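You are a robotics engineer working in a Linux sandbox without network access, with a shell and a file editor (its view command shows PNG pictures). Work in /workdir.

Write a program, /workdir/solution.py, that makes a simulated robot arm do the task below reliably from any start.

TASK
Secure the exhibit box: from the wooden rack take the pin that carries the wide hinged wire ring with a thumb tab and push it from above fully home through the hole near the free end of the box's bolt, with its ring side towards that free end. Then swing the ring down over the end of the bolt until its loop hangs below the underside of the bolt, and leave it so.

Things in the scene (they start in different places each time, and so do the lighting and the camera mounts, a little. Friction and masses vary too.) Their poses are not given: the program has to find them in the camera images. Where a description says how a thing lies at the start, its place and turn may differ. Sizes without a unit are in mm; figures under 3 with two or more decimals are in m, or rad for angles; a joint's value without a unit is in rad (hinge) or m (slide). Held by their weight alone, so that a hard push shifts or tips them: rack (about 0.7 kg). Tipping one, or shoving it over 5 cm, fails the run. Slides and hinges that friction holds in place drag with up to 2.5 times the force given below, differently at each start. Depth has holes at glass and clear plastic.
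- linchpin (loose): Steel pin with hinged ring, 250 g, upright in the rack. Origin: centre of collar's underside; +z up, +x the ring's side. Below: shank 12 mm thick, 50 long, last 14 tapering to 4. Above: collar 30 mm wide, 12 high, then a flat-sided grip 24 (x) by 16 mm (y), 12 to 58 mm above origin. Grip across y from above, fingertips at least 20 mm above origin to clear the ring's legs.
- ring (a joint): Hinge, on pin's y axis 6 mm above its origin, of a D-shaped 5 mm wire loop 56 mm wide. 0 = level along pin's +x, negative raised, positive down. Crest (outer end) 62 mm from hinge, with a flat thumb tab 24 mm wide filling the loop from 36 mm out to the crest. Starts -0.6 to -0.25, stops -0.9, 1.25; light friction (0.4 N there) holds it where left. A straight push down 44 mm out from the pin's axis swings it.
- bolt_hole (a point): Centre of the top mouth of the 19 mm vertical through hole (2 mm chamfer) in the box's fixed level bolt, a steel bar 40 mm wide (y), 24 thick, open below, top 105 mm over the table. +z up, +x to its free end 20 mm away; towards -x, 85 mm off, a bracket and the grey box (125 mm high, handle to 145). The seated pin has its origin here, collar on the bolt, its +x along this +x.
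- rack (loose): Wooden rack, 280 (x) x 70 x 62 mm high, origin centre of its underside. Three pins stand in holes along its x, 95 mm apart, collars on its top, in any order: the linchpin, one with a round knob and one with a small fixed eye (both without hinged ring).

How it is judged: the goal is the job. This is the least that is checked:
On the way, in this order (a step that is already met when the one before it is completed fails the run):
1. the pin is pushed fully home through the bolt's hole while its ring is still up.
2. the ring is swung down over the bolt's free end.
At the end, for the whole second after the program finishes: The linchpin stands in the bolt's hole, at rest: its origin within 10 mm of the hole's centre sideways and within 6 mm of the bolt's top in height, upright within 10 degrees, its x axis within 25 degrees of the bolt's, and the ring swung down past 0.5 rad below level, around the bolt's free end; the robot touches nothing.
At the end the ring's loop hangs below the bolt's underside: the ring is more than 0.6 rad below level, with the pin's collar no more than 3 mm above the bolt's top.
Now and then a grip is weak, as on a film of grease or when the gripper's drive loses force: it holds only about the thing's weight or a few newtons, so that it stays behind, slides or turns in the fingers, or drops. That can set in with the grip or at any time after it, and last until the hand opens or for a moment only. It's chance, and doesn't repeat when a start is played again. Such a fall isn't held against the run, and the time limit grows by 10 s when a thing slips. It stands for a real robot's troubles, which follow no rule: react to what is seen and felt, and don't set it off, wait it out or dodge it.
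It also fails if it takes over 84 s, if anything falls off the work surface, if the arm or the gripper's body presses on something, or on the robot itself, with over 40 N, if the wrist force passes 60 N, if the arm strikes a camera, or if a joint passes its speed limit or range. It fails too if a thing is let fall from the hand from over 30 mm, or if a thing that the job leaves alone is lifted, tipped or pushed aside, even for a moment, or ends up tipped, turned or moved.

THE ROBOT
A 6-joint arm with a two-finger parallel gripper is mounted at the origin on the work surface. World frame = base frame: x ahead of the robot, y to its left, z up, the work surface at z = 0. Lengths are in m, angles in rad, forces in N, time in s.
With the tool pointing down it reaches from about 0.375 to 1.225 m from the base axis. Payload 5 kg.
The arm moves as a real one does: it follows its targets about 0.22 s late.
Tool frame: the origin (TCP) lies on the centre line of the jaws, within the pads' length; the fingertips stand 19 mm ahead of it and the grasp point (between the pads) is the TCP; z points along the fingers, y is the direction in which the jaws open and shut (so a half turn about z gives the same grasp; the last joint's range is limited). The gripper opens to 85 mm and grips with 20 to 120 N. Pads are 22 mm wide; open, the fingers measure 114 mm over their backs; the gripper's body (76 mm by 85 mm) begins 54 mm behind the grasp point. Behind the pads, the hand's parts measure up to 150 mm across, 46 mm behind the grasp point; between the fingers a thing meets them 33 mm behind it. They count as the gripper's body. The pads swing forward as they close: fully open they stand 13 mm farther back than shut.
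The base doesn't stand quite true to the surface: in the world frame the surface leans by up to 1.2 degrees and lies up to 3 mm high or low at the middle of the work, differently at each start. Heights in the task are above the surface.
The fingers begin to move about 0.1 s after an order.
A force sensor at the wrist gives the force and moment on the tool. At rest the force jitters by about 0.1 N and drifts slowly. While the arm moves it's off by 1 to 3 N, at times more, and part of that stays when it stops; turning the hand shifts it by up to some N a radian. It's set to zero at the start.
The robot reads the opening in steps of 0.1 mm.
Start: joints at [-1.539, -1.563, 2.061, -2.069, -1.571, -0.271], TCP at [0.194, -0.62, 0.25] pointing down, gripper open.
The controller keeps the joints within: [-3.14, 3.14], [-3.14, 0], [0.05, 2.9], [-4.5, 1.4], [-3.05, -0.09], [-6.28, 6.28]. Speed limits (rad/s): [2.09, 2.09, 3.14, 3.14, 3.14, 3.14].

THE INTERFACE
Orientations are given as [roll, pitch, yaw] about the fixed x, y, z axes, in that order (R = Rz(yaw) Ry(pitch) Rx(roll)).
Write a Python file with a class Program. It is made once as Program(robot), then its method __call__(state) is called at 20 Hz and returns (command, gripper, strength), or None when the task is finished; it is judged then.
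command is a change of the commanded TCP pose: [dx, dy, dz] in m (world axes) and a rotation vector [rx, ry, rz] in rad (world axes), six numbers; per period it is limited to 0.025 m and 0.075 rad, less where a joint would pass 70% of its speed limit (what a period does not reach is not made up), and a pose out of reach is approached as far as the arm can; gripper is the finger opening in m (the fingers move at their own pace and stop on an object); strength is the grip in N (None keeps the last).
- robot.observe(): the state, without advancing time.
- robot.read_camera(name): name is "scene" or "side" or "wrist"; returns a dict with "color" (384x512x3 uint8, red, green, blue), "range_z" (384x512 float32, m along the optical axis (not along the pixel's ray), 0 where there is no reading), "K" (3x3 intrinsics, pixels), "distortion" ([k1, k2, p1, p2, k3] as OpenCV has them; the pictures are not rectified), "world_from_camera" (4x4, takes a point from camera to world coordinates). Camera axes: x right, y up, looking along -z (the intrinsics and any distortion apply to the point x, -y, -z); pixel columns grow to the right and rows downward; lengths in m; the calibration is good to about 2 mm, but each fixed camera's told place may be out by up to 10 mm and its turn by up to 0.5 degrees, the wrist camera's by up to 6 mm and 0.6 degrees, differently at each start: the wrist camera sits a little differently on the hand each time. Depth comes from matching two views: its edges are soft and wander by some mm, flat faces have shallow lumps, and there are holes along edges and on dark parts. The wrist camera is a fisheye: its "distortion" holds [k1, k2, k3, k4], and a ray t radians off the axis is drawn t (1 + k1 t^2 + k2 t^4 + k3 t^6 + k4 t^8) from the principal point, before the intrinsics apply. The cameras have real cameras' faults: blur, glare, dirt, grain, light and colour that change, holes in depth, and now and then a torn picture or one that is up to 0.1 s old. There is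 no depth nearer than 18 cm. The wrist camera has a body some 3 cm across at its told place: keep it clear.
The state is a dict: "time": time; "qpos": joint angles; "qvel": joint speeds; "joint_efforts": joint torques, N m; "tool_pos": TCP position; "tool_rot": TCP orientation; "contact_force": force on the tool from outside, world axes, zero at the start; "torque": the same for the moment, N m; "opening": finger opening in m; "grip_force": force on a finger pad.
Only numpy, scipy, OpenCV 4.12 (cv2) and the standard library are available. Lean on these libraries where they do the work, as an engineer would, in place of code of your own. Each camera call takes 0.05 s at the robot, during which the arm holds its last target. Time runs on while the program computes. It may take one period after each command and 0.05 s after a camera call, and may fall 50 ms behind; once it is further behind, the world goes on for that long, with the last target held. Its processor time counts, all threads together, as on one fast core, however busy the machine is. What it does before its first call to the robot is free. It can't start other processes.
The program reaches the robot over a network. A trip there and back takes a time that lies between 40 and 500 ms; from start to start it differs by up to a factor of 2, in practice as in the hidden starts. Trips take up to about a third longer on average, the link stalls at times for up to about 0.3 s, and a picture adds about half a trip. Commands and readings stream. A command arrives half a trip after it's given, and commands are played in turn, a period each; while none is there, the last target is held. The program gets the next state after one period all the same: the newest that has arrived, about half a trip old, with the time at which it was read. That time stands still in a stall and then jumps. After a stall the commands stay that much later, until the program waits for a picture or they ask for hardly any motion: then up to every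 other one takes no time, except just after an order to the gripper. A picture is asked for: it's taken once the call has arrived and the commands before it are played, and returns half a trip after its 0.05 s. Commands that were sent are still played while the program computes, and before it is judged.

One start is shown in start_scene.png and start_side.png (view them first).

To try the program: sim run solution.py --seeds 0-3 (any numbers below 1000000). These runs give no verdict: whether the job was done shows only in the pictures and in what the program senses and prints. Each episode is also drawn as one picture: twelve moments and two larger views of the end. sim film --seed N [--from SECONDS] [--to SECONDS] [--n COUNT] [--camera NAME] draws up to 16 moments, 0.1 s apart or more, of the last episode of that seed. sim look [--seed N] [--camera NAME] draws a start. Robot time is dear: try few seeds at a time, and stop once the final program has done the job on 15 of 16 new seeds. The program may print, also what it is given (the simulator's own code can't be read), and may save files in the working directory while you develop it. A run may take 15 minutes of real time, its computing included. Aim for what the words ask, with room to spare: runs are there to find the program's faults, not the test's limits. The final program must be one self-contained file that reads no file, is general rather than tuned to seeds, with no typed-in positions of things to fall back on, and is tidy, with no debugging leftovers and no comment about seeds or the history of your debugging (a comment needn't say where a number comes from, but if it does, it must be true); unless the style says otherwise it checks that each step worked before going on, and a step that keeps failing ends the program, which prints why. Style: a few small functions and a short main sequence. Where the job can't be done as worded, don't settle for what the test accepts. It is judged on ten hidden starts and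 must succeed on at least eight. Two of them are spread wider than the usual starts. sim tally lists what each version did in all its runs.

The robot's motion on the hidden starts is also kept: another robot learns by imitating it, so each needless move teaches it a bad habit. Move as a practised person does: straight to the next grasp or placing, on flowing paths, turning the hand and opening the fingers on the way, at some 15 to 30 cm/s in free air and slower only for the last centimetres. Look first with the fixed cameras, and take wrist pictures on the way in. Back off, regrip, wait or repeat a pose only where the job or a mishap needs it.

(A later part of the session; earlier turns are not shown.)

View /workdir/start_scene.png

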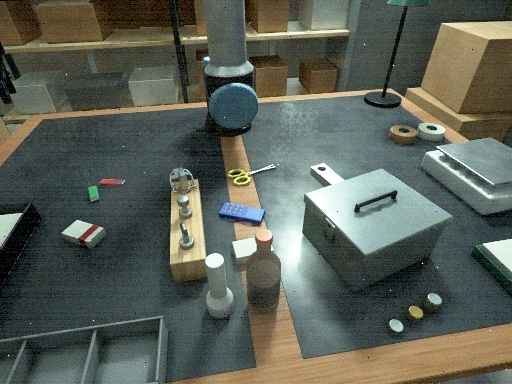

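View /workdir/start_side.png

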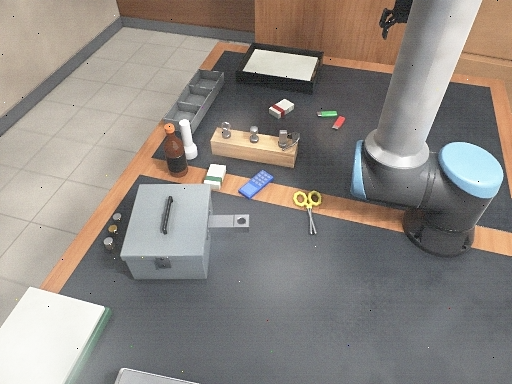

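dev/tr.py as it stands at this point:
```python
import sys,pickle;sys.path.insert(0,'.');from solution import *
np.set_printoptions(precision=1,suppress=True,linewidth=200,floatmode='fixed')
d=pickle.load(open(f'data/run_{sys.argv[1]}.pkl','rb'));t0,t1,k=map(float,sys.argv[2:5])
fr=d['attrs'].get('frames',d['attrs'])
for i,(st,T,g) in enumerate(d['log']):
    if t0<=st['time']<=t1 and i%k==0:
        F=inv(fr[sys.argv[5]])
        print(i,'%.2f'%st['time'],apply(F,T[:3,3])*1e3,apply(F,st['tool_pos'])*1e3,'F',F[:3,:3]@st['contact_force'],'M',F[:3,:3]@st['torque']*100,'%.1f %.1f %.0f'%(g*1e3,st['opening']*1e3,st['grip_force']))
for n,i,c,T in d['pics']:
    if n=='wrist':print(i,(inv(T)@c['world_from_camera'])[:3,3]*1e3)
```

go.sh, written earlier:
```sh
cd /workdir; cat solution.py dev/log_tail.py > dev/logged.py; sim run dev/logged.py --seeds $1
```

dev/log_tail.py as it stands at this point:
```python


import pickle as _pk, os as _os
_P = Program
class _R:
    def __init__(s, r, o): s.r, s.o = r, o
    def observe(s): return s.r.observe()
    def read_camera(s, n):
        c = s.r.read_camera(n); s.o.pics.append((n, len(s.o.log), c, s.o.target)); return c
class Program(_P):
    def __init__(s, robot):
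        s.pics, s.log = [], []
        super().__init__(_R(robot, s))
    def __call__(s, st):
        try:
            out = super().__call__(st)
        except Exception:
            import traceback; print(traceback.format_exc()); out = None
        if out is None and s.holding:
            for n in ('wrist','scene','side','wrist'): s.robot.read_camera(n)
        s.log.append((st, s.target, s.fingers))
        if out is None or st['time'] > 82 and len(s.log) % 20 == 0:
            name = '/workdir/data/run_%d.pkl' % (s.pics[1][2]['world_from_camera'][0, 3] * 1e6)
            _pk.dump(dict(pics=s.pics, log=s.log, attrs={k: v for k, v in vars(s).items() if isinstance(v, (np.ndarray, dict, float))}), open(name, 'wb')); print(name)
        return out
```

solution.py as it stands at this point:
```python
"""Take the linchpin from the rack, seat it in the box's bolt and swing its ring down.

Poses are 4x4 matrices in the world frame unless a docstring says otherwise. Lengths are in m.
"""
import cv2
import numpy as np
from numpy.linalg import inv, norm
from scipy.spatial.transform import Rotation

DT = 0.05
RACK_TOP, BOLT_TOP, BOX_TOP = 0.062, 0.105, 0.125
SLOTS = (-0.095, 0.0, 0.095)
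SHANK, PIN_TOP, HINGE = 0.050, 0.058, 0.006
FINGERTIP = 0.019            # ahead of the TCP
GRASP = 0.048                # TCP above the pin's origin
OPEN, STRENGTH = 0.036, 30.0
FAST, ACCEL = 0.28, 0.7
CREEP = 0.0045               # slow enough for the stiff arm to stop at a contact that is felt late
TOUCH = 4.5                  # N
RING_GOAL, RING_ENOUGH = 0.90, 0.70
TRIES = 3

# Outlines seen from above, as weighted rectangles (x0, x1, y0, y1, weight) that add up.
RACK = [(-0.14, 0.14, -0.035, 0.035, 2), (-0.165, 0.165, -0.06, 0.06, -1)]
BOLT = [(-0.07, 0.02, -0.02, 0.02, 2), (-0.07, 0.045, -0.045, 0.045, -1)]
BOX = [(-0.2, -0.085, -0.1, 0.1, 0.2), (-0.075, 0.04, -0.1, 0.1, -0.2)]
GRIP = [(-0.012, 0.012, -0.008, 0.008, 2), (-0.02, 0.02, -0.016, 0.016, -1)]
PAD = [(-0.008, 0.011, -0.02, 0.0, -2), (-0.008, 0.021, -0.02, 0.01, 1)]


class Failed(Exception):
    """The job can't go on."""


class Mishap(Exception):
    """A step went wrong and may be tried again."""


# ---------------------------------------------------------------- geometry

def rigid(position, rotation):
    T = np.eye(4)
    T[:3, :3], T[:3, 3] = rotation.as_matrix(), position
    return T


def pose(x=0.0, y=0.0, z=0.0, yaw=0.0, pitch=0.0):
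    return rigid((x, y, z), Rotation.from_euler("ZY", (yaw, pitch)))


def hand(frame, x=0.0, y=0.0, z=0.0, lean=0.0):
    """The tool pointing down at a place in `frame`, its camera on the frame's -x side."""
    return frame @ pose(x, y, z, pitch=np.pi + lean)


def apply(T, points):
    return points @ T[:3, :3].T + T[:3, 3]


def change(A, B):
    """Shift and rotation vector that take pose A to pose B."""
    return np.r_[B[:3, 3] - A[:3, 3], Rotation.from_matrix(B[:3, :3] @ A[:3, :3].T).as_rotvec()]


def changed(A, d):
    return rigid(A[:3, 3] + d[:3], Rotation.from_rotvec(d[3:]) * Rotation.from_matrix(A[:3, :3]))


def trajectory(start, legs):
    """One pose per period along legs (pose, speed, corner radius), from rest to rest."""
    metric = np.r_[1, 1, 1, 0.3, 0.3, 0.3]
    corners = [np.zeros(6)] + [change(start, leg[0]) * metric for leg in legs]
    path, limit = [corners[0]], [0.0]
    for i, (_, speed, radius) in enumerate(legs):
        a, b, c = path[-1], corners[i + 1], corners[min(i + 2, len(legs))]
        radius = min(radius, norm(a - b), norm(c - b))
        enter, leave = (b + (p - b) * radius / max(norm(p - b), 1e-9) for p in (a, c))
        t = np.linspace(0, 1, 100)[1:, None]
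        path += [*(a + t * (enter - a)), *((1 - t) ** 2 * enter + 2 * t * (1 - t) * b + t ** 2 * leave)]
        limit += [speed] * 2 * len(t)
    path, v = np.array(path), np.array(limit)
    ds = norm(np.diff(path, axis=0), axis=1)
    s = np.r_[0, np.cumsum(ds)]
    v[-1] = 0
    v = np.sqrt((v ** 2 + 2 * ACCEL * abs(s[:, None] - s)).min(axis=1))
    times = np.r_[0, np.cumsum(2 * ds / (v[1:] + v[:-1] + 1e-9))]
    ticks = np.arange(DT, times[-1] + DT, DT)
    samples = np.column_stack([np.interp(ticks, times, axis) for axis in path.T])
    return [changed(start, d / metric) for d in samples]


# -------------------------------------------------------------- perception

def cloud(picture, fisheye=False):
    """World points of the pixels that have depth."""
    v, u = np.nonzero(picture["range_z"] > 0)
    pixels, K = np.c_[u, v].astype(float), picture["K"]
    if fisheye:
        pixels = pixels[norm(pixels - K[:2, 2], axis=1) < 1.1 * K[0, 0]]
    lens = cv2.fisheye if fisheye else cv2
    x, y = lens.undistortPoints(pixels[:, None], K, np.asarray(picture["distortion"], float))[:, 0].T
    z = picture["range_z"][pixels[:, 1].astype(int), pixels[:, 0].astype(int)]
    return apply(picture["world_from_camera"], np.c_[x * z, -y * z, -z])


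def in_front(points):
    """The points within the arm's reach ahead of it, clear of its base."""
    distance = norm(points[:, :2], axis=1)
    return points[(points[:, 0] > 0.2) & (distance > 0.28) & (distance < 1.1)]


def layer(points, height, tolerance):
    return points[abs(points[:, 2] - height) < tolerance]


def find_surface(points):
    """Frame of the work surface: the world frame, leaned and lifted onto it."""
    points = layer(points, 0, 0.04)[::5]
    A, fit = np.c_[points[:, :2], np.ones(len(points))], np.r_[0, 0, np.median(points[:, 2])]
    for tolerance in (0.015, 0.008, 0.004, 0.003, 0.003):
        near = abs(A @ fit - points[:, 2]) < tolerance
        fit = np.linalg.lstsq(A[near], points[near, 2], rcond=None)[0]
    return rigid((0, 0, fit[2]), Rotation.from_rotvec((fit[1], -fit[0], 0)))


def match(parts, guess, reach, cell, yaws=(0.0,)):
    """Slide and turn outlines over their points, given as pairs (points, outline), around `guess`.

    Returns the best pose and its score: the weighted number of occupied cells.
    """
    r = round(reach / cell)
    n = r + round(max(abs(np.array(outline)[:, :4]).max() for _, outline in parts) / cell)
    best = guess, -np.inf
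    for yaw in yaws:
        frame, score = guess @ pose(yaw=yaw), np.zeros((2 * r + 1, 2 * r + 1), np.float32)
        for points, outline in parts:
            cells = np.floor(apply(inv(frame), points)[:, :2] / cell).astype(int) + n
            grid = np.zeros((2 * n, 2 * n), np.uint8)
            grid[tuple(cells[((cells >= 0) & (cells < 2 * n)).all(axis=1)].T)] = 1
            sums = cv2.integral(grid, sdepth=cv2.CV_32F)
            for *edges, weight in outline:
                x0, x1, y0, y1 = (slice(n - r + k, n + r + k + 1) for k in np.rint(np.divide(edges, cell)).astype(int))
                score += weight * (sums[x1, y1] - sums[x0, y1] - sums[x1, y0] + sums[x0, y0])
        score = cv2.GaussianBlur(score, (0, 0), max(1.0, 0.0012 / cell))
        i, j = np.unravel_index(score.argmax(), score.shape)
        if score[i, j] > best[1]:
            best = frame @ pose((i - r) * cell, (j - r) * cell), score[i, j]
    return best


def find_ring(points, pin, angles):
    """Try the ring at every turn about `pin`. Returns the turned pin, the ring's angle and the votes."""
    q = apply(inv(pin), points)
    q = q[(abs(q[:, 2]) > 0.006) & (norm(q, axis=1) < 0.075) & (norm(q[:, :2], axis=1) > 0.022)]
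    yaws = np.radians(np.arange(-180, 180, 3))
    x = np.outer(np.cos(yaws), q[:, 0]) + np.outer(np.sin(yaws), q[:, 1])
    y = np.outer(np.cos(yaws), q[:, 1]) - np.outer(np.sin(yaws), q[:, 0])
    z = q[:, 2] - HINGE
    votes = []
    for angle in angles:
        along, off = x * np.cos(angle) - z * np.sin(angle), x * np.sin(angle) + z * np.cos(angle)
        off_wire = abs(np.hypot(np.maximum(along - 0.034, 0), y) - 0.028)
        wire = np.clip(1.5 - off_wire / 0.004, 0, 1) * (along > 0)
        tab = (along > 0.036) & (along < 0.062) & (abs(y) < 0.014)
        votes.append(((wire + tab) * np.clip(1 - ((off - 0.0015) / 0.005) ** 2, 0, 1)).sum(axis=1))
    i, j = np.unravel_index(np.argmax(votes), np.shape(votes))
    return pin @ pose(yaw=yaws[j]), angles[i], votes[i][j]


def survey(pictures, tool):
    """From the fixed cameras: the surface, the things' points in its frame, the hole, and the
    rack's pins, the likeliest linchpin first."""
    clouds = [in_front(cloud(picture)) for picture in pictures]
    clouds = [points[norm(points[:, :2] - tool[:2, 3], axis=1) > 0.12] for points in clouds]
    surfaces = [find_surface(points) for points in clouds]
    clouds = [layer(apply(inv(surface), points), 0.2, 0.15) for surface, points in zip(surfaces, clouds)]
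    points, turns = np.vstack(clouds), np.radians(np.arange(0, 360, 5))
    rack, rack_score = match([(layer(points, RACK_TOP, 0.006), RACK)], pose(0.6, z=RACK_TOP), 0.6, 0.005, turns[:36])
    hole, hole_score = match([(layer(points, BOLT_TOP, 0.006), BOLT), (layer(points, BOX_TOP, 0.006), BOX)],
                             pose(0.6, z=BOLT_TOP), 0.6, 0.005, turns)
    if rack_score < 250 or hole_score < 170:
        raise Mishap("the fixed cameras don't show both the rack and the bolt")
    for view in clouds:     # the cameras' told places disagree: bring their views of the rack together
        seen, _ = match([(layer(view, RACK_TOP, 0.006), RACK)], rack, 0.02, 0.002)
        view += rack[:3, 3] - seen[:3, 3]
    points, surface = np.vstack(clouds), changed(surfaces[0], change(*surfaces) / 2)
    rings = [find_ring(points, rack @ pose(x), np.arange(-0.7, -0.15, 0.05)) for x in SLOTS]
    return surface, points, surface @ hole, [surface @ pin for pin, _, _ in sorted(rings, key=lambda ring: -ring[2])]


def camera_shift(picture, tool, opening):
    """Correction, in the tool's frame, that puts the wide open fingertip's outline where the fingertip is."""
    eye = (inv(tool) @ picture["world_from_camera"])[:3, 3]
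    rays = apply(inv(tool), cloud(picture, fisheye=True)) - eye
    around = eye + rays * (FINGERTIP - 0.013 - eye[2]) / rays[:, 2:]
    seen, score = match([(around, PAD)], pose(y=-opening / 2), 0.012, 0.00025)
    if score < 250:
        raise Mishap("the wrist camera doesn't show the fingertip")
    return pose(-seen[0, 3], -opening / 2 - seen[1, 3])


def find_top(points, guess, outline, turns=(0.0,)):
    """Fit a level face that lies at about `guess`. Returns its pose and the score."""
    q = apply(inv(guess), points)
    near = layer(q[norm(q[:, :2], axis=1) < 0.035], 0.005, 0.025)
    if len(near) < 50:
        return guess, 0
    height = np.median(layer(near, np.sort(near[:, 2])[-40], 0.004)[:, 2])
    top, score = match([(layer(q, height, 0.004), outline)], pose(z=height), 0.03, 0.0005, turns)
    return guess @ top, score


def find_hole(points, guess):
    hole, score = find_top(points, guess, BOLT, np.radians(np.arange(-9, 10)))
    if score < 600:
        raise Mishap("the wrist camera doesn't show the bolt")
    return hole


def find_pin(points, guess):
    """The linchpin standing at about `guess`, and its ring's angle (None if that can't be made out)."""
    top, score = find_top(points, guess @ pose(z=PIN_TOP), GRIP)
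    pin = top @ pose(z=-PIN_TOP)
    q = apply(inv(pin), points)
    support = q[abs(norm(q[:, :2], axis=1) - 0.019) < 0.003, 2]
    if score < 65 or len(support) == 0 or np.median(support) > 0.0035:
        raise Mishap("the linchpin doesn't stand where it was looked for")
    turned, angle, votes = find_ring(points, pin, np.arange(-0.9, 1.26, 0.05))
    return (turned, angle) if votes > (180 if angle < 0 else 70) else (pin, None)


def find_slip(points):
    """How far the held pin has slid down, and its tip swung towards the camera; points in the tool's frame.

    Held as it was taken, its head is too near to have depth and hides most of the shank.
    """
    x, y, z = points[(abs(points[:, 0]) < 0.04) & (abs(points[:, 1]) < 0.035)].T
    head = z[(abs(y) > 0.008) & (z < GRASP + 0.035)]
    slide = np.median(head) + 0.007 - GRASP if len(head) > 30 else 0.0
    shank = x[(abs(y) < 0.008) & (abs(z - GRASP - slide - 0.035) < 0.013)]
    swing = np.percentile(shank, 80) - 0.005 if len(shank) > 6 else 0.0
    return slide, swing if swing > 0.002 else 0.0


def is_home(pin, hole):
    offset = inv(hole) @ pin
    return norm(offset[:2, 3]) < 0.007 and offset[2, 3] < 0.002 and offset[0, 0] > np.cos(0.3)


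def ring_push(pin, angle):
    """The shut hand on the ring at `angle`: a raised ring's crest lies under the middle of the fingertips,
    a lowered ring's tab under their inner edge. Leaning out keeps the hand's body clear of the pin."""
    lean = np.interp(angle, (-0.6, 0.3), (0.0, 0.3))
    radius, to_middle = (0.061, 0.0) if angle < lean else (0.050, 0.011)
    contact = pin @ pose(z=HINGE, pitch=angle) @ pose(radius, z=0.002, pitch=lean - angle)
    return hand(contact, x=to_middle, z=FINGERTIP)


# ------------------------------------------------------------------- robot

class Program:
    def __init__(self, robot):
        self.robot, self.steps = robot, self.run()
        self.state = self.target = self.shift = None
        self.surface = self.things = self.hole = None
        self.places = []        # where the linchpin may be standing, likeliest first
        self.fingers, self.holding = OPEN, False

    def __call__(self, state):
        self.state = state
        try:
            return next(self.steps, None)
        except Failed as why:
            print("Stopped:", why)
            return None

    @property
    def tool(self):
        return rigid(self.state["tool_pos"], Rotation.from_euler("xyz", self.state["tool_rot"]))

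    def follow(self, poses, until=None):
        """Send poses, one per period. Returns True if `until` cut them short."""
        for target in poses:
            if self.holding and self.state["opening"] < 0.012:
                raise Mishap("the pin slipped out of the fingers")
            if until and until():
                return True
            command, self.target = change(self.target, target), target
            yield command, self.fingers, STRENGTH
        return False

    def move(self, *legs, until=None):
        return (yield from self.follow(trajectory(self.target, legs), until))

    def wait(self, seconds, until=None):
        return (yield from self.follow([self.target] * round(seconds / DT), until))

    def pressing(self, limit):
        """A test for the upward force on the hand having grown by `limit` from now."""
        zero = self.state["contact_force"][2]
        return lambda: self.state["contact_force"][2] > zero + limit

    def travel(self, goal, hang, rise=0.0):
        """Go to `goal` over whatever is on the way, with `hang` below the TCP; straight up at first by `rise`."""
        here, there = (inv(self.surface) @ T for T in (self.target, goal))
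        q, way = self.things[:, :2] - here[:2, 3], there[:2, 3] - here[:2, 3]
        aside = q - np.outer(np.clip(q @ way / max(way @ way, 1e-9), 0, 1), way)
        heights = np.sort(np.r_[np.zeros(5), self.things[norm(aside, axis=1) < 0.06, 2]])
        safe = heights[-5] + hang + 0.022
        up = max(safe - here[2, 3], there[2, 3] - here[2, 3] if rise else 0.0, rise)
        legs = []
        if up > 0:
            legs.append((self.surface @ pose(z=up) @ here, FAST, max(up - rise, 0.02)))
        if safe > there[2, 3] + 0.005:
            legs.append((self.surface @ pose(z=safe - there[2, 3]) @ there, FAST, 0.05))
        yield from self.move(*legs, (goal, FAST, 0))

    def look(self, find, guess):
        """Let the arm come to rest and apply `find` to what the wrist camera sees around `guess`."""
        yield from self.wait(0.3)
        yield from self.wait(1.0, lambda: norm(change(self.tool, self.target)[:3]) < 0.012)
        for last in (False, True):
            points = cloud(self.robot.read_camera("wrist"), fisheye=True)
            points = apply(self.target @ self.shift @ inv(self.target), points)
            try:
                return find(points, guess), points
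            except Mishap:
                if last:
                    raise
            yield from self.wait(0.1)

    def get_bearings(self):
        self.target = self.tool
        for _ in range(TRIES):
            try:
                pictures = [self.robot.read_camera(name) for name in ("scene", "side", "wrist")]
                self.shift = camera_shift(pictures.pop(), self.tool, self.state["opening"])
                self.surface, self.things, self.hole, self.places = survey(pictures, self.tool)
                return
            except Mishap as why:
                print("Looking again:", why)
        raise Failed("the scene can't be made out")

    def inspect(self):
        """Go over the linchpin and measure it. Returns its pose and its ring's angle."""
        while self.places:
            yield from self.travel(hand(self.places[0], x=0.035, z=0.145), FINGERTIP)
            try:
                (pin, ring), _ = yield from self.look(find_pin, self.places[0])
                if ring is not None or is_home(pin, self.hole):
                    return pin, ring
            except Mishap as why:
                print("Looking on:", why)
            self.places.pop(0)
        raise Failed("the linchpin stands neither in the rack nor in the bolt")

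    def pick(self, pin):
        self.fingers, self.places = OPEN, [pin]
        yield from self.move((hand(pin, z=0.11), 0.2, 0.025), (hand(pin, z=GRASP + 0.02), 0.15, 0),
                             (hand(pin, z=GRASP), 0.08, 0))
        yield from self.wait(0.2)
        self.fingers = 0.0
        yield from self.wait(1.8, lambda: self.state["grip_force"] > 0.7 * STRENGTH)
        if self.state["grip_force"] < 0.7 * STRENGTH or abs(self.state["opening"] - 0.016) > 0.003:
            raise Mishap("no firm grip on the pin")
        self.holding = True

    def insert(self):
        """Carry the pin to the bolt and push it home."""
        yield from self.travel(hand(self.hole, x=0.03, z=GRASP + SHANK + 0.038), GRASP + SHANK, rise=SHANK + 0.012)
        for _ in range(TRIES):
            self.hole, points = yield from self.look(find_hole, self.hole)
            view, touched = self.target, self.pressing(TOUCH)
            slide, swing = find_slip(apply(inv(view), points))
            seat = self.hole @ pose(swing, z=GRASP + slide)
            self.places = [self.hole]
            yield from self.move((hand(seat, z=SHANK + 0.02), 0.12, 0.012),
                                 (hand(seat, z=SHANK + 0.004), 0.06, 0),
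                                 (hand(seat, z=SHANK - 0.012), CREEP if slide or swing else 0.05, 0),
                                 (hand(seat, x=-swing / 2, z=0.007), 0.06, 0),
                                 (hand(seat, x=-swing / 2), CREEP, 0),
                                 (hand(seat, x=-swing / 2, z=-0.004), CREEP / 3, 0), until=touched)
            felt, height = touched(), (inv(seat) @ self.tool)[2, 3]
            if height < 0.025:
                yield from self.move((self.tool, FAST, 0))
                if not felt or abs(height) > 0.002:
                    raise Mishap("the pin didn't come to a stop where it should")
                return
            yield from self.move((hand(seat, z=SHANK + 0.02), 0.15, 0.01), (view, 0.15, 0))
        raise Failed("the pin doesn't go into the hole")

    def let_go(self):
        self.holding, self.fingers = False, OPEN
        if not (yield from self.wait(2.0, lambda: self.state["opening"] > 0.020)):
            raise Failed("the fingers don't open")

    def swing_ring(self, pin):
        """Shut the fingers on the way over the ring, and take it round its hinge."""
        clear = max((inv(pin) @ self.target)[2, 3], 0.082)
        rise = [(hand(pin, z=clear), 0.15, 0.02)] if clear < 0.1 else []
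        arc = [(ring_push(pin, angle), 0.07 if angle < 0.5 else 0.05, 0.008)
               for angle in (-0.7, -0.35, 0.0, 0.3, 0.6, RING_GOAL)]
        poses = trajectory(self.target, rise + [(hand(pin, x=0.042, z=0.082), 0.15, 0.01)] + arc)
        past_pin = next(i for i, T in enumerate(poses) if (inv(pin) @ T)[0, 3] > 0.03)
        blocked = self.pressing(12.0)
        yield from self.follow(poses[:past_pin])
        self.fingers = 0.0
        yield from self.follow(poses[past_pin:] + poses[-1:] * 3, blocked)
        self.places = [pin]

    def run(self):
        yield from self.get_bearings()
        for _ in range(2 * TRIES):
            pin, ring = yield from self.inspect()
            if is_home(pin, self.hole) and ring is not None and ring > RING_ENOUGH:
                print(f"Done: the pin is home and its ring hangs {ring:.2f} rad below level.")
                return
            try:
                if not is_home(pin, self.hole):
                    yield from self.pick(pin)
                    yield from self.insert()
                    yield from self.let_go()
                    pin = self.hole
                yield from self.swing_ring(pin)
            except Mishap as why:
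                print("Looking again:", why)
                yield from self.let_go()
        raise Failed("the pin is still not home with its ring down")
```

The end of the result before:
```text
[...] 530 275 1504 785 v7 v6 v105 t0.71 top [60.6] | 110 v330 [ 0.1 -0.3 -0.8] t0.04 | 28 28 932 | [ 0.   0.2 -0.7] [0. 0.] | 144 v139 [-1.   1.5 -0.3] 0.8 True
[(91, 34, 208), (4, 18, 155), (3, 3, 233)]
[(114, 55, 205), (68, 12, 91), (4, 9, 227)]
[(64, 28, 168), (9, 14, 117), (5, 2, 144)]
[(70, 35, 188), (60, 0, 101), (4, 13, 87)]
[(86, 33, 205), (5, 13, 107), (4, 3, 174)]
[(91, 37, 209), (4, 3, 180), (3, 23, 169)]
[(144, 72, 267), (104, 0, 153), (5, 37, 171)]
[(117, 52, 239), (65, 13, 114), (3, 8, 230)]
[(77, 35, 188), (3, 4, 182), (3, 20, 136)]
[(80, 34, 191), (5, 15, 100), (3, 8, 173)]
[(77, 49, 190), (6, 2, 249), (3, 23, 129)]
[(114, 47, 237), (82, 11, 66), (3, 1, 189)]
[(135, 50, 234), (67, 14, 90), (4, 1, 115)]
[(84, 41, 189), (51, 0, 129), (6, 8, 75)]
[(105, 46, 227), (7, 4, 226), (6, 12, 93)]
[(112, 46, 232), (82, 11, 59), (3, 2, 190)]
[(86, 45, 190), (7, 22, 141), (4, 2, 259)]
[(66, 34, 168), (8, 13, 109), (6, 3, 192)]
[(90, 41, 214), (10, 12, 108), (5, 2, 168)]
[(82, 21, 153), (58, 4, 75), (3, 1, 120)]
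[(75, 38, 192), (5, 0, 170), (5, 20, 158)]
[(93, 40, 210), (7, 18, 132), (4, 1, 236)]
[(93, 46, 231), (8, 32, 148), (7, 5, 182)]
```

```bash
cd /workdir; python3 - <<'E'
s=open('solution.py').read()
def rep(a,b):
    global s
    assert s.count(a)==1,a
    s=s.replace(a,b)
rep('''    rings = [find_ring(points, rack @ pose(x), np.arange(-0.7, -0.15, 0.05)) for x in SLOTS]
    return surface, points, surface @ hole, [surface @ pin for pin, _, _ in sorted(rings, key=lambda ring: -ring[2])]
''','''    return surface, points, surface @ hole, [surface @ pin for pin in rank_pins(points, rack)]
''')
rep('''def survey(''','''def rank_pins(points, rack):
    """The rack's three places, the one that looks most like a raised ring on a tall, broad grip first."""
    tops, ranked = layer(points, RACK_TOP + PIN_TOP, 0.005), []
    for x in SLOTS:
        pin, _, votes = find_ring(points, rack @ pose(x), np.arange(-0.7, -0.15, 0.05))
        ranked.append((votes + np.sum(norm(tops[:, :2] - pin[:2, 3], axis=1) < 0.02), pin))
    return [pin for _, pin in sorted(ranked, key=lambda entry: -entry[0])]


def survey(''')
rep('''"""From the fixed cameras: the surface, the things' points in its frame, the hole, and the
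    rack's pins, the likeliest linchpin first."""''','''"""From the fixed cameras: the surface, the things' points in its frame, the hole and the rack's pins."""''')
rep("(hand(seat, x=-swing / 2), CREEP, 0)","(hand(seat, x=-swing / 2, z=0.0005), CREEP, 0)")
open('solution.py','w').write(s)
t=open('dev/log_tail.py').read()
t=t.replace("if out is None and s.holding:","if out is None and not s.places:")
t=t.replace("class Program(_P):","""def _spy(name, fmt):
    f = globals()[name]
    def g(*a):
        r = f(*a); print(name, fmt(r, *a)); return r
    globals()[name] = g
_spy('find_slip', lambda r, p: np.round(np.array(r) * 1e3, 1))
_spy('find_pin', lambda r, p, g: (np.round((inv(g) @ r[0])[:3, 3] * 1e3, 1).tolist(), round(np.degrees(change(g, r[0])[5])), r[1] and round(float(r[1]), 2)))
class Program(_P):""")
open('dev/log_tail.py','w').write(t)
E
mkdir -p data/old; mv data/run_* data/old; bash dev/go.sh 9,11,15,19-27 | grep -v drawn
```

```text
seed 9: ran (3.0 s, 0.18 s of it while the program computed)
  peaks (forces smoothed over 0.04 s; joint_speed as a share of its limit): {'wrist_N': 0.03, 'joint_speed': 0.0}
  printed:
    Traceback (most recent call last):
      File "/workdir/dev/logged.py", line 458, in __call__
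        out = super().__call__(st)
      File "/workdir/dev/logged.py", line 279, in __call__
        return next(self.steps, None)
      File "/workdir/dev/logged.py", line 419, in run
        yield from self.get_bearings()
    TypeError: 'NoneType' object is not iterable
    
    /workdir/data/run_321957.pkl
seed 11: ran (2.98 s, 0.18 s of it while the program computed)
  peaks (forces smoothed over 0.04 s; joint_speed as a share of its limit): {'wrist_N': 0.03, 'joint_speed': 0.0}
  printed:
    Traceback (most recent call last):
      File "/workdir/dev/logged.py", line 458, in __call__
        out = super().__call__(st)
      File "/workdir/dev/logged.py", line 279, in __call__
        return next(self.steps, None)
      File "/workdir/dev/logged.py", line 419, in run
        yield from self.get_bearings()
    TypeError: 'NoneType' object is not iterable
    
    /workdir/data/run_298271.pkl
seed 15: ran (2.66 s, 0.17 s of it while the program computed)
  peaks (forces smoothed over 0.04 s; joint_speed as a share of its limit): {'wrist_N': 0.04, 'joint_speed': 0.0}
  printed:
    Traceback (most recent call last):
      File "/workdir/dev/logged.py", line 458, in __call__
        out = super().__call__(st)
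      File "/workdir/dev/logged.py", line 279, in __call__
        return next(self.steps, None)
      File "/workdir/dev/logged.py", line 419, in run
        yield from self.get_bearings()
    TypeError: 'NoneType' object is not iterable
    
    /workdir/data/run_288538.pkl
seed 19: ran (2.64 s, 0.16 s of it while the program computed)
  peaks (forces smoothed over 0.04 s; joint_speed as a share of its limit): {'wrist_N': 0.02, 'joint_speed': 0.0}
  printed:
    Traceback (most recent call last):
      File "/workdir/dev/logged.py", line 458, in __call__
        out = super().__call__(st)
      File "/workdir/dev/logged.py", line 279, in __call__
        return next(self.steps, None)
      File "/workdir/dev/logged.py", line 419, in run
        yield from self.get_bearings()
    TypeError: 'NoneType' object is not iterable
    
    /workdir/data/run_287913.pkl
seed 20: ran (2.52 s, 0.17 s of it while the program computed)
  peaks (forces smoothed over 0.04 s; joint_speed as a share of its limit): {'wrist_N': 0.04, 'joint_speed': 0.0}
  printed:
    Traceback (most recent call last):
      File "/workdir/dev/logged.py", line 458, in __call__
        out = super().__call__(st)
      File "/workdir/dev/logged.py", line 279, in __call__
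        return next(self.steps, None)
      File "/workdir/dev/logged.py", line 419, in run
        yield from self.get_bearings()
    TypeError: 'NoneType' object is not iterable
    
    /workdir/data/run_275560.pkl
seed 21: ran (2.68 s, 0.16 s of it while the program computed)
  peaks (forces smoothed over 0.04 s; joint_speed as a share of its limit): {'wrist_N': 0.03, 'joint_speed': 0.0}
  printed:
    Traceback (most recent call last):
      File "/workdir/dev/logged.py", line 458, in __call__
        out = super().__call__(st)
      File "/workdir/dev/logged.py", line 279, in __call__
        return next(self.steps, None)
      File "/workdir/dev/logged.py", line 419, in run
        yield from self.get_bearings()
    TypeError: 'NoneType' object is not iterable
    
    /workdir/data/run_303446.pkl
seed 22: ran (2.81 s, 0.17 s of it while the program computed)
  peaks (forces smoothed over 0.04 s; joint_speed as a share of its limit): {'wrist_N': 0.03, 'joint_speed': 0.0}
  printed:
    Traceback (most recent call last):
      File "/workdir/dev/logged.py", line 458, in __call__
        out = super().__call__(st)
      File "/workdir/dev/logged.py", line 279, in __call__
        return next(self.steps, None)
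      File "/workdir/dev/logged.py", line 419, in run
        yield from self.get_bearings()
    TypeError: 'NoneType' object is not iterable
    
    /workdir/data/run_300820.pkl
seed 23: ran (2.84 s, 0.16 s of it while the program computed)
  peaks (forces smoothed over 0.04 s; joint_speed as a share of its limit): {'wrist_N': 0.03, 'joint_speed': 0.0}
  printed:
    Traceback (most recent call last):
      File "/workdir/dev/logged.py", line 458, in __call__
        out = super().__call__(st)
      File "/workdir/dev/logged.py", line 279, in __call__
        return next(self.steps, None)
      File "/workdir/dev/logged.py", line 419, in run
        yield from self.get_bearings()
    TypeError: 'NoneType' object is not iterable
    
    /workdir/data/run_274333.pkl
seed 24: ran (2.64 s, 0.16 s of it while the program computed)
  peaks (forces smoothed over 0.04 s; joint_speed as a share of its limit): {'wrist_N': 0.05, 'joint_speed': 0.0}
  printed:
    Traceback (most recent call last):
      File "/workdir/dev/logged.py", line 458, in __call__
        out = super().__call__(st)
      File "/workdir/dev/logged.py", line 279, in __call__
        return next(self.steps, None)
      File "/workdir/dev/logged.py", line 419, in run
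        yield from self.get_bearings()
    TypeError: 'NoneType' object is not iterable
    
    /workdir/data/run_294490.pkl
seed 25: ran (3.23 s, 0.14 s of it while the program computed)
  peaks (forces smoothed over 0.04 s; joint_speed as a share of its limit): {'wrist_N': 0.03, 'joint_speed': 0.0}
  printed:
    Traceback (most recent call last):
      File "/workdir/dev/logged.py", line 458, in __call__
        out = super().__call__(st)
      File "/workdir/dev/logged.py", line 279, in __call__
        return next(self.steps, None)
      File "/workdir/dev/logged.py", line 419, in run
        yield from self.get_bearings()
    TypeError: 'NoneType' object is not iterable
    
    /workdir/data/run_313523.pkl
seed 26: ran (2.53 s, 0.16 s of it while the program computed)
  peaks (forces smoothed over 0.04 s; joint_speed as a share of its limit): {'wrist_N': 0.03, 'joint_speed': 0.0}
  printed:
    Traceback (most recent call last):
      File "/workdir/dev/logged.py", line 458, in __call__
        out = super().__call__(st)
      File "/workdir/dev/logged.py", line 279, in __call__
        return next(self.steps, None)
      File "/workdir/dev/logged.py", line 419, in run
        yield from self.get_bearings()
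    TypeError: 'NoneType' object is not iterable
    
    /workdir/data/run_282886.pkl
seed 27: ran (2.53 s, 0.15 s of it while the program computed)
  peaks (forces smoothed over 0.04 s; joint_speed as a share of its limit): {'wrist_N': 0.03, 'joint_speed': 0.0}
  printed:
    Traceback (most recent call last):
      File "/workdir/dev/logged.py", line 458, in __call__
        out = super().__call__(st)
      File "/workdir/dev/logged.py", line 279, in __call__
        return next(self.steps, None)
      File "/workdir/dev/logged.py", line 419, in run
        yield from self.get_bearings()
    TypeError: 'NoneType' object is not iterable
    
    /workdir/data/run_263169.pkl
12 run
```

```bash
cd /workdir; sed -i 's/yield from self.get_bearings()/self.get_bearings()/' solution.py; sed -i "s/s.pics\[1\]\[2\]/s.pics[0][2]/" dev/log_tail.py; rm data/run_*; bash dev/go.sh 11 | grep -v drawn
```

```text
seed 11: ran (21.32 s, 0.19 s of it while the program computed)
  peaks (forces smoothed over 0.04 s; joint_speed as a share of its limit): {'wrist_N': 10.73, 'joint_speed': 0.37}
  printed:
    find_pin ([3.0, -2.5, -3.5], 0, -0.5)
    find_slip [0. 0.]
    find_pin ([-3.0, -0.5, -0.4], 3, 0.75)
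    Done: the pin is home and its ring hangs 0.75 rad below level.
    /workdir/data/run_1095857.pkl
1 run
```

```bash
cd /workdir; python3 dev/tr.py 1095857 11 22 2 hole | cut -c1-130; bash dev/go.sh 9,19-25 | grep -v drawn
```

```text
170 11.09 [ 0.0 -0.0 81.7] [  5.6   0.3 116.1] F [-2.1  0.0 -2.5] M [-1.1 12.8  0.7] 0.0 15.6 31
172 11.19 [ 0.0  0.0 75.7] [  2.3   0.1 108.4] F [-2.4 -1.4 -3.0] M [-1.0  6.2  0.9] 0.0 15.6 31
174 11.29 [ 0.0  0.0 69.7] [  1.0  -0.1 102.3] F [-3.0 -1.0 -2.9] M [-2.8  1.4 -1.0] 0.0 15.6 31
176 11.35 [ 0.0  0.0 63.7] [ 0.6 -0.0 99.1] F [-2.3 -1.0 -2.3] M [-2.9  2.6 -1.2] 0.0 15.6 31
178 11.46 [ 0.0  0.0 57.7] [ 0.3 -0.1 93.4] F [-2.3 -1.4 -3.1] M [-1.4  0.0  1.4] 0.0 15.6 31
180 11.59 [ 0.0  0.0 54.9] [ 0.2 -0.1 86.3] F [-1.9 -0.9 -3.3] M [-0.2 -0.5  1.2] 0.0 15.6 31
182 11.69 [ 0.0  0.0 54.4] [ 0.2 -0.1 80.6] F [-3.1 -0.7 -3.1] M [-0.4 -0.6  1.2] 0.0 15.6 31
184 11.78 [ 0.0 -0.0 54.0] [ 0.1 -0.1 75.3] F [-3.1 -1.0 -2.1] M [-1.0  0.9 -0.7] 0.0 15.6 31
186 11.88 [-0.0  0.0 53.5] [ 0.2 -0.1 69.3] F [-2.0 -0.7 -2.4] M [-1.5  1.1  0.0] 0.0 15.6 31
188 11.99 [ 0.0  0.0 53.1] [ 0.2 -0.1 63.0] F [-2.6 -2.1 -2.6] M [-0.2  1.5  0.3] 0.0 15.6 31
190 12.09 [ 0.0  0.0 52.6] [ 0.3 -0.1 58.4] F [-2.5 -1.0 -2.4] M [-0.8  1.1 -1.6] 0.0 15.6 31
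192 12.20 [ 0.0  0.0 52.2] [ 0.3 -0.1 55.7] F [-2.4 -0.8 -2.7] M [-2.1  0.8 -0.1] 0.0 15.6 31
194 12.28 [ 0.0  0.0 51.7] [ 0.2 -0.1 54.7] F [-2.1 -0.7 -2.3] M [-2.6  1.2  0.7] 0.0 15.6 31
196 12.37 [-0.0  0.0 51.3] [ 0.2 -0.1 54.1] F [-2.2 -0.6 -2.3] M [-1.4 -0.4  0.5] 0.0 15.6 31
198 12.49 [-0.0  0.0 50.8] [ 0.2 -0.1 53.3] F [-2.3 -0.7 -2.3] M [-2.8  0.2  1.1] 0.0 15.6 31
200 12.59 [ 0.0  0.0 50.4] [ 0.2 -0.1 52.9] F [-2.3 -0.8 -2.2] M [-2.8  1.4  0.0] 0.0 15.6 31
202 12.64 [ 0.0  0.0 49.9] [ 0.2 -0.1 52.6] F [-2.2 -0.8 -2.4] M [-0.2  0.1  0.4] 0.0 15.6 31
204 12.78 [ 0.0  0.0 49.5] [ 0.2 -0.1 52.0] F [-2.1 -0.8 -2.9] M [-1.0  0.4  1.1] 0.0 15.6 31
206 12.88 [-0.0  0.0 49.0] [ 0.2 -0.1 51.6] F [-2.3 -1.0 -2.6] M [-2.1  1.2  0.1] 0.0 15.6 31
208 12.97 [-0.0  0.0 48.6] [ 0.2 -0.1 51.2] F [-2.4 -1.0 -2.5] M [ 0.1 -0.2  1.1] 0.0 15.6 31
210 13.08 [-0.0  0.0 48.3] [ 0.2 -0.1 50.7] F [-2.0 -0.9 -2.6] M [-0.3 -0.5 -0.1] 0.0 15.6 31
212 13.11 [ 0.0  0.0 48.2] [ 0.2 -0.1 50.6] F [-2.2 -0.9 -2.3] M [-0.5  0.1  1.7] 0.0 15.6 31
214 13.30 [ 0.0  0.0 48.0] [ 0.2 -0.1 49.8] F [-2.1 -0.9 -2.4] M [-1.3 -0.9  0.2] 0.0 15.6 31
216 13.39 [-0.0  0.0 47.9] [ 0.2 -0.1 49.3] F [-2.4 -1.2 -2.5] M [-1.3  0.6 -0.3] 0.0 15.6 31
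218 13.48 [ 0.0  0.0 47.7] [ 0.2 -0.1 48.9] F [-2.3 -0.6 -2.8] M [-0.5  0.7 -0.3] 0.0 15.6 31
220 13.58 [-0.0  0.0 47.6] [ 0.2 -0.1 48.6] F [-2.1 -0.8 -2.6] M [-1.3  0.6 -1.4] 0.0 15.6 31
222 13.69 [-0.0  0.0 47.4] [ 0.2 -0.1 48.2] F [-2.1 -0.7 -2.6] M [-0.5  1.2 -0.9] 0.0 15.6 31
224 13.78 [ 0.0  0.0 47.3] [ 0.2 -0.1 48.1] F [-2.3 -1.0 -2.6] M [-0.6  1.0  0.2] 0.0 15.6 31
226 13.89 [ 0.0  0.0 47.1] [ 0.2 -0.1 47.9] F [-2.4 -1.0 -2.5] M [-0.9 -0.1  0.8] 0.0 15.6 31
228 14.00 [ 0.0  0.0 47.0] [ 0.2 -0.1 47.7] F [-2.1 -1.0 -0.6] M [ -5.6 -10.5   1.7] 0.0 15.6 31
230 14.06 [-0.0  0.0 46.8] [ 0.1 -0.0 47.7] F [-1.4 -1.4  1.2] M [-10.7 -18.8   0.3] 0.0 15.6 32
232 14.18 [-0.0 -0.0 47.7] [-0.1  0.0 47.7] F [-1.2 -1.3  3.6] M [-16.3 -32.7   0.3] 0.0 15.6 32
234 14.23 [-0.0 -0.0 47.7] [-0.1  0.0 47.7] F [-1.0 -1.5  4.8] M [-18.5 -39.0  -0.7] 36.0 15.6 32
236 14.38 [-0.0 -0.0 47.7] [-0.3  0.1 47.6] F [-0.4 -1.5  7.8] M [-24.7 -57.3  -0.2] 36.0 15.6 33
238 14.48 [-0.0 -0.0 47.7] [-0.4  0.1 47.6] F [-0.0 -1.7  9.8] M [-28.7 -66.6   0.1] 36.0 15.6 33
240 14.59 [-0.0 -0.0 47.7] [-0.5  0.2 47.6] F [-0.2 -1.8 10.0] M [-28.8 -66.1   0.5] 36.0 15.6 33
242 14.68 [-0.0 -0.0 47.7] [-0.4  0.1 47.6] F [-3.0 -0.7  3.1] M [ 5.5 22.1 -0.1] 36.0 15.6 32
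244 14.78 [-0.0 -0.0 51.2] [-0.0 -0.0 47.5] F [-2.4 -1.0  0.2] M [-1.3 -4.2 -0.6] 36.0 28.9 0
246 14.89 [-0.0 -0.0 61.7] [ 0.0 -0.1 47.6] F [-2.3 -0.9  0.2] M [-3.2 -2.0  0.7] 36.0 36.0 0
248 14.97 [ 3.9 -0.0 75.8] [-0.0 -0.0 47.6] F [-2.6 -0.8  0.2] M [-0.1 -2.9  1.5] 36.0 36.0 0
250 15.05 [17.1 -0.0 81.9] [-0.0 -0.0 47.7] F [-2.2 -0.8  0.3] M [-1.6 -1.1 -0.4] 36.0 36.0 0
252 15.11 [32.1  0.0 82.0] [ 0.0 -0.0 47.7] F [-2.4 -0.9  0.4] M [-0.3 -1.5 -0.6] 0.0 36.0 0
254 15.27 [42.9  0.0 75.7] [ 0.1 -0.1 48.1] F [-2.0 -1.1 -0.2] M [-0.8 -1.3 -0.7] 0.0 36.0 0
256 15.36 [45.0  0.0 68.4] [ 0.1 -0.1 50.7] F [-1.8 -1.5 -0.8] M [-1.3 -0.6  1.2] 0.0 36.0 0
258 15.48 [47.4  0.0 63.0] [ 0.3  0.0 60.0] F [-1.7 -0.8 -0.1] M [-0.8 -2.5  1.3] 0.0 36.0 0
260 15.54 [50.1  0.0 59.2] [ 0.5  0.0 63.9] F [-2.9 -1.1 -0.8] M [-2.1  5.9  2.4] 0.0 36.0 0
262 15.70 [52.8 -0.0 55.4] [ 8.4  0.1 75.4] F [-3.3 -0.9  1.1] M [-0.8  9.8  0.7] 0.0 36.0 0
264 15.78 [55.5 -0.0 51.6] [17.6  0.2 79.0] F [-2.6  0.4  1.5] M [-0.9  2.4 -0.0] 0.0 30.1 0
266 15.89 [57.7  0.0 47.8] [30.5  0.2 79.0] F [-1.0  0.1  1.6] M [ -2.7 -11.1   1.0] 0.0 13.9 0
268 15.94 [59.3 -0.0 44.2] [35.1  0.1 77.0] F [-2.2 -0.8 -0.1] M [ -1.1 -12.1  -0.8] 0.0 6.4 0
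270 16.10 [60.4 -0.0 40.6] [43.7  0.1 68.4] F [-2.7 -2.0 -0.4] M [-0.5 -3.3 -0.4] 0.0 0.0 0
272 16.18 [61.5  0.0 37.0] [46.5  0.0 64.3] F [-3.0 -1.7  0.6] M [-0.8 -6.1  1.1] 0.0 0.0 0
274 16.29 [62.6 -0.0 33.5] [49.7  0.0 59.6] F [-2.8 -0.3  0.9] M [-0.3 -8.5 -0.7] 0.0 0.0 0
276 16.39 [63.7 -0.0 29.9] [52.5  0.1 55.7] F [-3.2 -1.5  1.2] M [-1.6 -7.9 -0.5] 0.0 0.0 0
278 16.48 [64.5 -0.0 26.3] [54.7  0.0 52.4] F [-0.2 -0.8  1.0] M [ -1.4 -24.6   0.0] 0.0 0.0 0
280 16.57 [64.7  0.0 22.6] [56.9  0.0 48.7] F [-1.9 -0.3  0.6] M [  0.2 -18.2  -1.0] 0.0 0.0 0
282 16.70 [64.7  0.0 18.9] [58.9  0.0 44.1] F [-1.6 -1.3  1.5] M [ -2.1 -11.8   1.4] 0.0 0.0 0
284 16.77 [64.6  0.0 15.2] [59.8  0.1 41.7] F [-1.8 -1.4  1.0] M [ -3.1 -15.9   0.1] 0.0 0.0 0
286 16.88 [64.5  0.0 11.5] [61.2  0.1 37.5] F [-3.1 -1.6  1.2] M [ -0.5 -19.4  -0.1] 0.0 0.0 0
288 16.98 [63.4  0.0  6.4] [62.3  0.1 33.9] F [-1.8 -0.4  0.4] M [ -0.9 -23.9   0.2] 0.0 0.0 0
290 17.08 [61.2  0.0  0.4] [63.3  0.1 30.3] F [-1.5 -0.7  0.6] M [ -2.4 -27.6  -0.3] 0.0 0.0 0
292 17.19 [58.9  0.0 -4.1] [64.0  0.1 26.4] F [-1.3 -0.2  0.9] M [ -0.6 -31.8  -0.1] 0.0 0.0 0
294 17.29 [56.1 -0.0 -8.3] [64.3  0.1 22.7] F [-1.3 -0.6  1.5] M [ -2.5 -34.5   0.9] 0.0 0.0 0
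296 17.38 [ 53.0  -0.0 -12.1] [64.4  0.1 19.4] F [-1.1 -1.1  1.0] M [ -1.5 -37.3  -1.2] 0.0 0.0 0
298 17.48 [ 49.7   0.0 -15.9] [64.4  0.1 15.9] F [-1.4 -0.4  1.6] M [ -2.4 -40.1   1.4] 0.0 0.0 0
300 17.59 [ 48.8   0.0 -17.0] [63.9  0.1 11.1] F [-1.4 -1.1  1.9] M [ -0.8 -48.2   1.2] 0.0 0.0 0
302 17.69 [ 48.8   0.0 -17.0] [62.7  0.1  6.1] F [-1.5 -0.0  1.9] M [ -3.2 -45.7  -0.4] 0.0 0.0 0
304 17.77 [ 48.8   0.0 -16.0] [61.3 -0.0  1.9] F [-1.2 -0.8  2.1] M [ -1.5 -47.6   0.2] 0.0 0.0 0
306 17.89 [48.7 -0.0 -9.1] [58.7  0.0 -3.5] F [-0.4 -0.5  2.4] M [ -2.2 -51.1   1.0] 0.0 0.0 0
308 18.00 [48.6  0.0  4.8] [55.7  0.0 -8.1] F [-0.6 -0.3  1.3] M [ -2.2 -52.5  -0.1] 0.0 0.0 0
310 18.07 [48.0  0.0 25.4] [ 53.7   0.1 -10.7] F [-0.7 -0.5  1.1] M [ -2.2 -55.1   1.1] 0.0 0.0 0
312 18.20 [46.6 -0.0 50.9] [ 50.5   0.0 -14.8] F [-0.7 -0.9  0.7] M [ -1.8 -55.7   1.9] 0.0 0.0 0
314 18.28 [44.5 -0.0 75.1] [ 49.6  -0.0 -15.7] F [-0.6 -0.8  0.8] M [ -0.5 -60.7   1.1] 0.0 0.0 0
316 18.40 [41.8 -0.0 96.6] [ 49.2  -0.1 -13.2] F [-0.4 -0.6 -0.6] M [ -0.9 -84.5   1.6] 0.0 0.0 0
318 18.49 [ 39.0   0.0 116.1] [49.0 -0.1 -6.2] F [-1.1 -1.1 -1.3] M [ -0.4 -66.1   0.4] 0.0 0.0 0
320 18.54 [ 37.0   0.0 130.8] [48.7 -0.0 -0.1] F [-0.6 -0.0  0.6] M [ -2.1 -67.2   1.5] 0.0 0.0 0
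322 18.66 [ 35.7   0.0 140.3] [47.6  0.2 19.7] F [ 0.2 -1.4 -0.7] M [ -1.4 -67.8   0.4] 0.0 0.0 0
324 18.79 [ 35.1  -0.0 144.6] [45.2  0.6 48.9] F [-0.8 -1.3 -0.0] M [ -1.8 -55.9   0.4] 0.0 0.0 0
326 18.88 [ 35.0   0.0 145.0] [43.3  0.7 67.6] F [-3.4  0.6  2.1] M [ -1.7 -38.4   1.5] 0.0 0.0 0
328 18.97 [ 35.0   0.0 145.0] [41.6  0.7 84.0] F [-0.5 -1.5  1.2] M [ -0.7 -38.7   0.1] 0.0 0.0 0
330 19.09 [ 35.0   0.0 145.0] [ 39.8   0.4 103.3] F [-1.7 -1.7 -0.3] M [ -2.1 -28.2  -1.0] 0.0 0.0 0
332 19.18 [ 35.0   0.0 145.0] [ 37.9   0.4 117.4] F [-2.3 -2.0  1.6] M [ -0.6 -14.8  -0.5] 0.0 0.0 0
334 19.29 [ 35.0   0.0 145.0] [ 36.2   0.3 130.9] F [-2.7 -1.5  1.5] M [-1.4 -6.3 -0.8] 0.0 0.0 0
0 [  66.8   -4.8 -123.4]
72 [  66.6   -4.6 -123.4]
151 [  66.7   -4.5 -123.1]
335 [  66.6   -4.8 -123.1]
seed 9: ran (21.52 s, 0.16 s of it while the program computed)
  peaks (forces smoothed over 0.04 s; joint_speed as a share of its limit): {'wrist_N': 3.86, 'joint_speed': 0.39}
  printed:
    find_pin ([-8.5, 10.0, 8.5], -3, -0.6)
    find_slip [0. 0.]
    find_pin ([-2.0, -1.0, -0.3], 0, 0.8)
    Done: the pin is home and its ring hangs 0.80 rad below level.
    /workdir/data/run_1118399.pkl
seed 19: ran (42.33 s, 0.15 s of it while the program computed)
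  peaks (forces smoothed over 0.04 s; joint_speed as a share of its limit): {'wrist_N': 9.1, 'joint_speed': 0.38}
  printed:
    find_pin ([1.0, -1.5, -0.5], 9, -0.55)
    find_slip [0. 0.]
    find_pin ([-0.5, 0.0, -0.5], 0, None)
    find_pin ([0.5, -0.0, 0.2], 0, None)
    find_pin ([0.0, -0.5, 0.0], 0, None)
    find_pin ([0.0, -0.0, 0.1], 0, None)
    find_pin ([0.0, -0.0, -0.2], 0, None)
    Stopped: the pin is still not home with its ring down
    /workdir/data/run_1127091.pkl
seed 20: ran (19.4 s, 0.16 s of it while the program computed)
  peaks (forces smoothed over 0.04 s; joint_speed as a share of its limit): {'wrist_N': 8.51, 'joint_speed': 0.39}
  printed:
    find_pin ([1.5, -6.0, 0.8], 0, -0.4)
    find_slip [0. 0.]
    find_pin ([-1.5, 0.0, -0.3], 3, 0.8)
    Done: the pin is home and its ring hangs 0.80 rad below level.
    /workdir/data/run_1110533.pkl
seed 21: ran (42.94 s, 0.14 s of it while the program computed)
  peaks (forces smoothed over 0.04 s; joint_speed as a share of its limit): {'wrist_N': 8.59, 'joint_speed': 0.38}
  printed:
    find_pin ([0.0, 7.0, -0.6], 0, -0.3)
    find_slip [0. 0.]
    find_pin ([-0.0, -0.0, -0.4], 0, None)
    find_pin ([-0.0, -0.0, -0.1], 0, None)
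    find_pin ([-0.0, -0.0, 0.1], 0, None)
    find_pin ([-0.0, -0.0, -0.0], 0, None)
    find_pin ([-0.0, 0.0, 0.3], 0, None)
    Stopped: the pin is still not home with its ring down
    /workdir/data/run_1116091.pkl
seed 22: ran (43.0 s, 0.16 s of it while the program computed)
  peaks (forces smoothed over 0.04 s; joint_speed as a share of its limit): {'wrist_N': 9.89, 'joint_speed': 0.38}
  printed:
    find_pin ([-9.0, 3.5, -2.3], 0, -0.5)
    Looking again: the pin slipped out of the fingers
    find_pin ([-1.0, -1.0, 0.0], 0, -0.5)
    find_slip [0. 0.]
    find_pin ([0.5, -1.5, -0.2], 0, None)
    find_pin ([0.5, 0.5, -0.0], 0, None)
    find_pin ([0.0, -0.5, -0.1], 0, None)
    find_pin ([0.0, 0.0, -0.1], 0, None)
    Stopped: the pin is still not home with its ring down
    /workdir/data/run_1120828.pkl
seed 23: ran (20.89 s, 0.15 s of it while the program computed)
  peaks (forces smoothed over 0.04 s; joint_speed as a share of its limit): {'wrist_N': 8.83, 'joint_speed': 0.4}
  printed:
    find_pin ([-4.0, 6.0, 8.4], 0, -0.5)
    find_slip [0. 0.]
    find_pin ([-1.0, 0.5, -0.2], 0, 0.8)
    Done: the pin is home and its ring hangs 0.80 rad below level.
    /workdir/data/run_1105344.pkl
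seed 24: ran (20.15 s, 0.15 s of it while the program computed)
  peaks (forces smoothed over 0.04 s; joint_speed as a share of its limit): {'wrist_N': 9.19, 'joint_speed': 0.4}
  printed:
    find_pin ([-0.5, 7.0, -3.6], -12, -0.45)
    find_slip [0. 0.]
    find_pin ([0.0, 0.5, 0.2], 0, 0.8)
    Done: the pin is home and its ring hangs 0.80 rad below level.
    /workdir/data/run_1113200.pkl
seed 25: ran (45.21 s, 0.14 s of it while the program computed)
  peaks (forces smoothed over 0.04 s; joint_speed as a share of its limit): {'wrist_N': 13.06, 'joint_speed': 0.29}
  printed:
    find_pin ([-6.5, 5.5, -2.2], -3, -0.5)
    find_slip [0. 0.]
    find_pin ([0.0, -0.5, 0.1], 0, None)
    find_pin ([0.0, 0.5, 0.0], 0, None)
    find_pin ([-0.0, -0.5, -0.1], 0, None)
    find_pin ([-0.5, 0.5, -0.2], 0, None)
    find_pin ([0.0, -0.5, 0.1], 0, None)
    Stopped: the pin is still not home with its ring down
    /workdir/data/run_1120303.pkl
8 run
```

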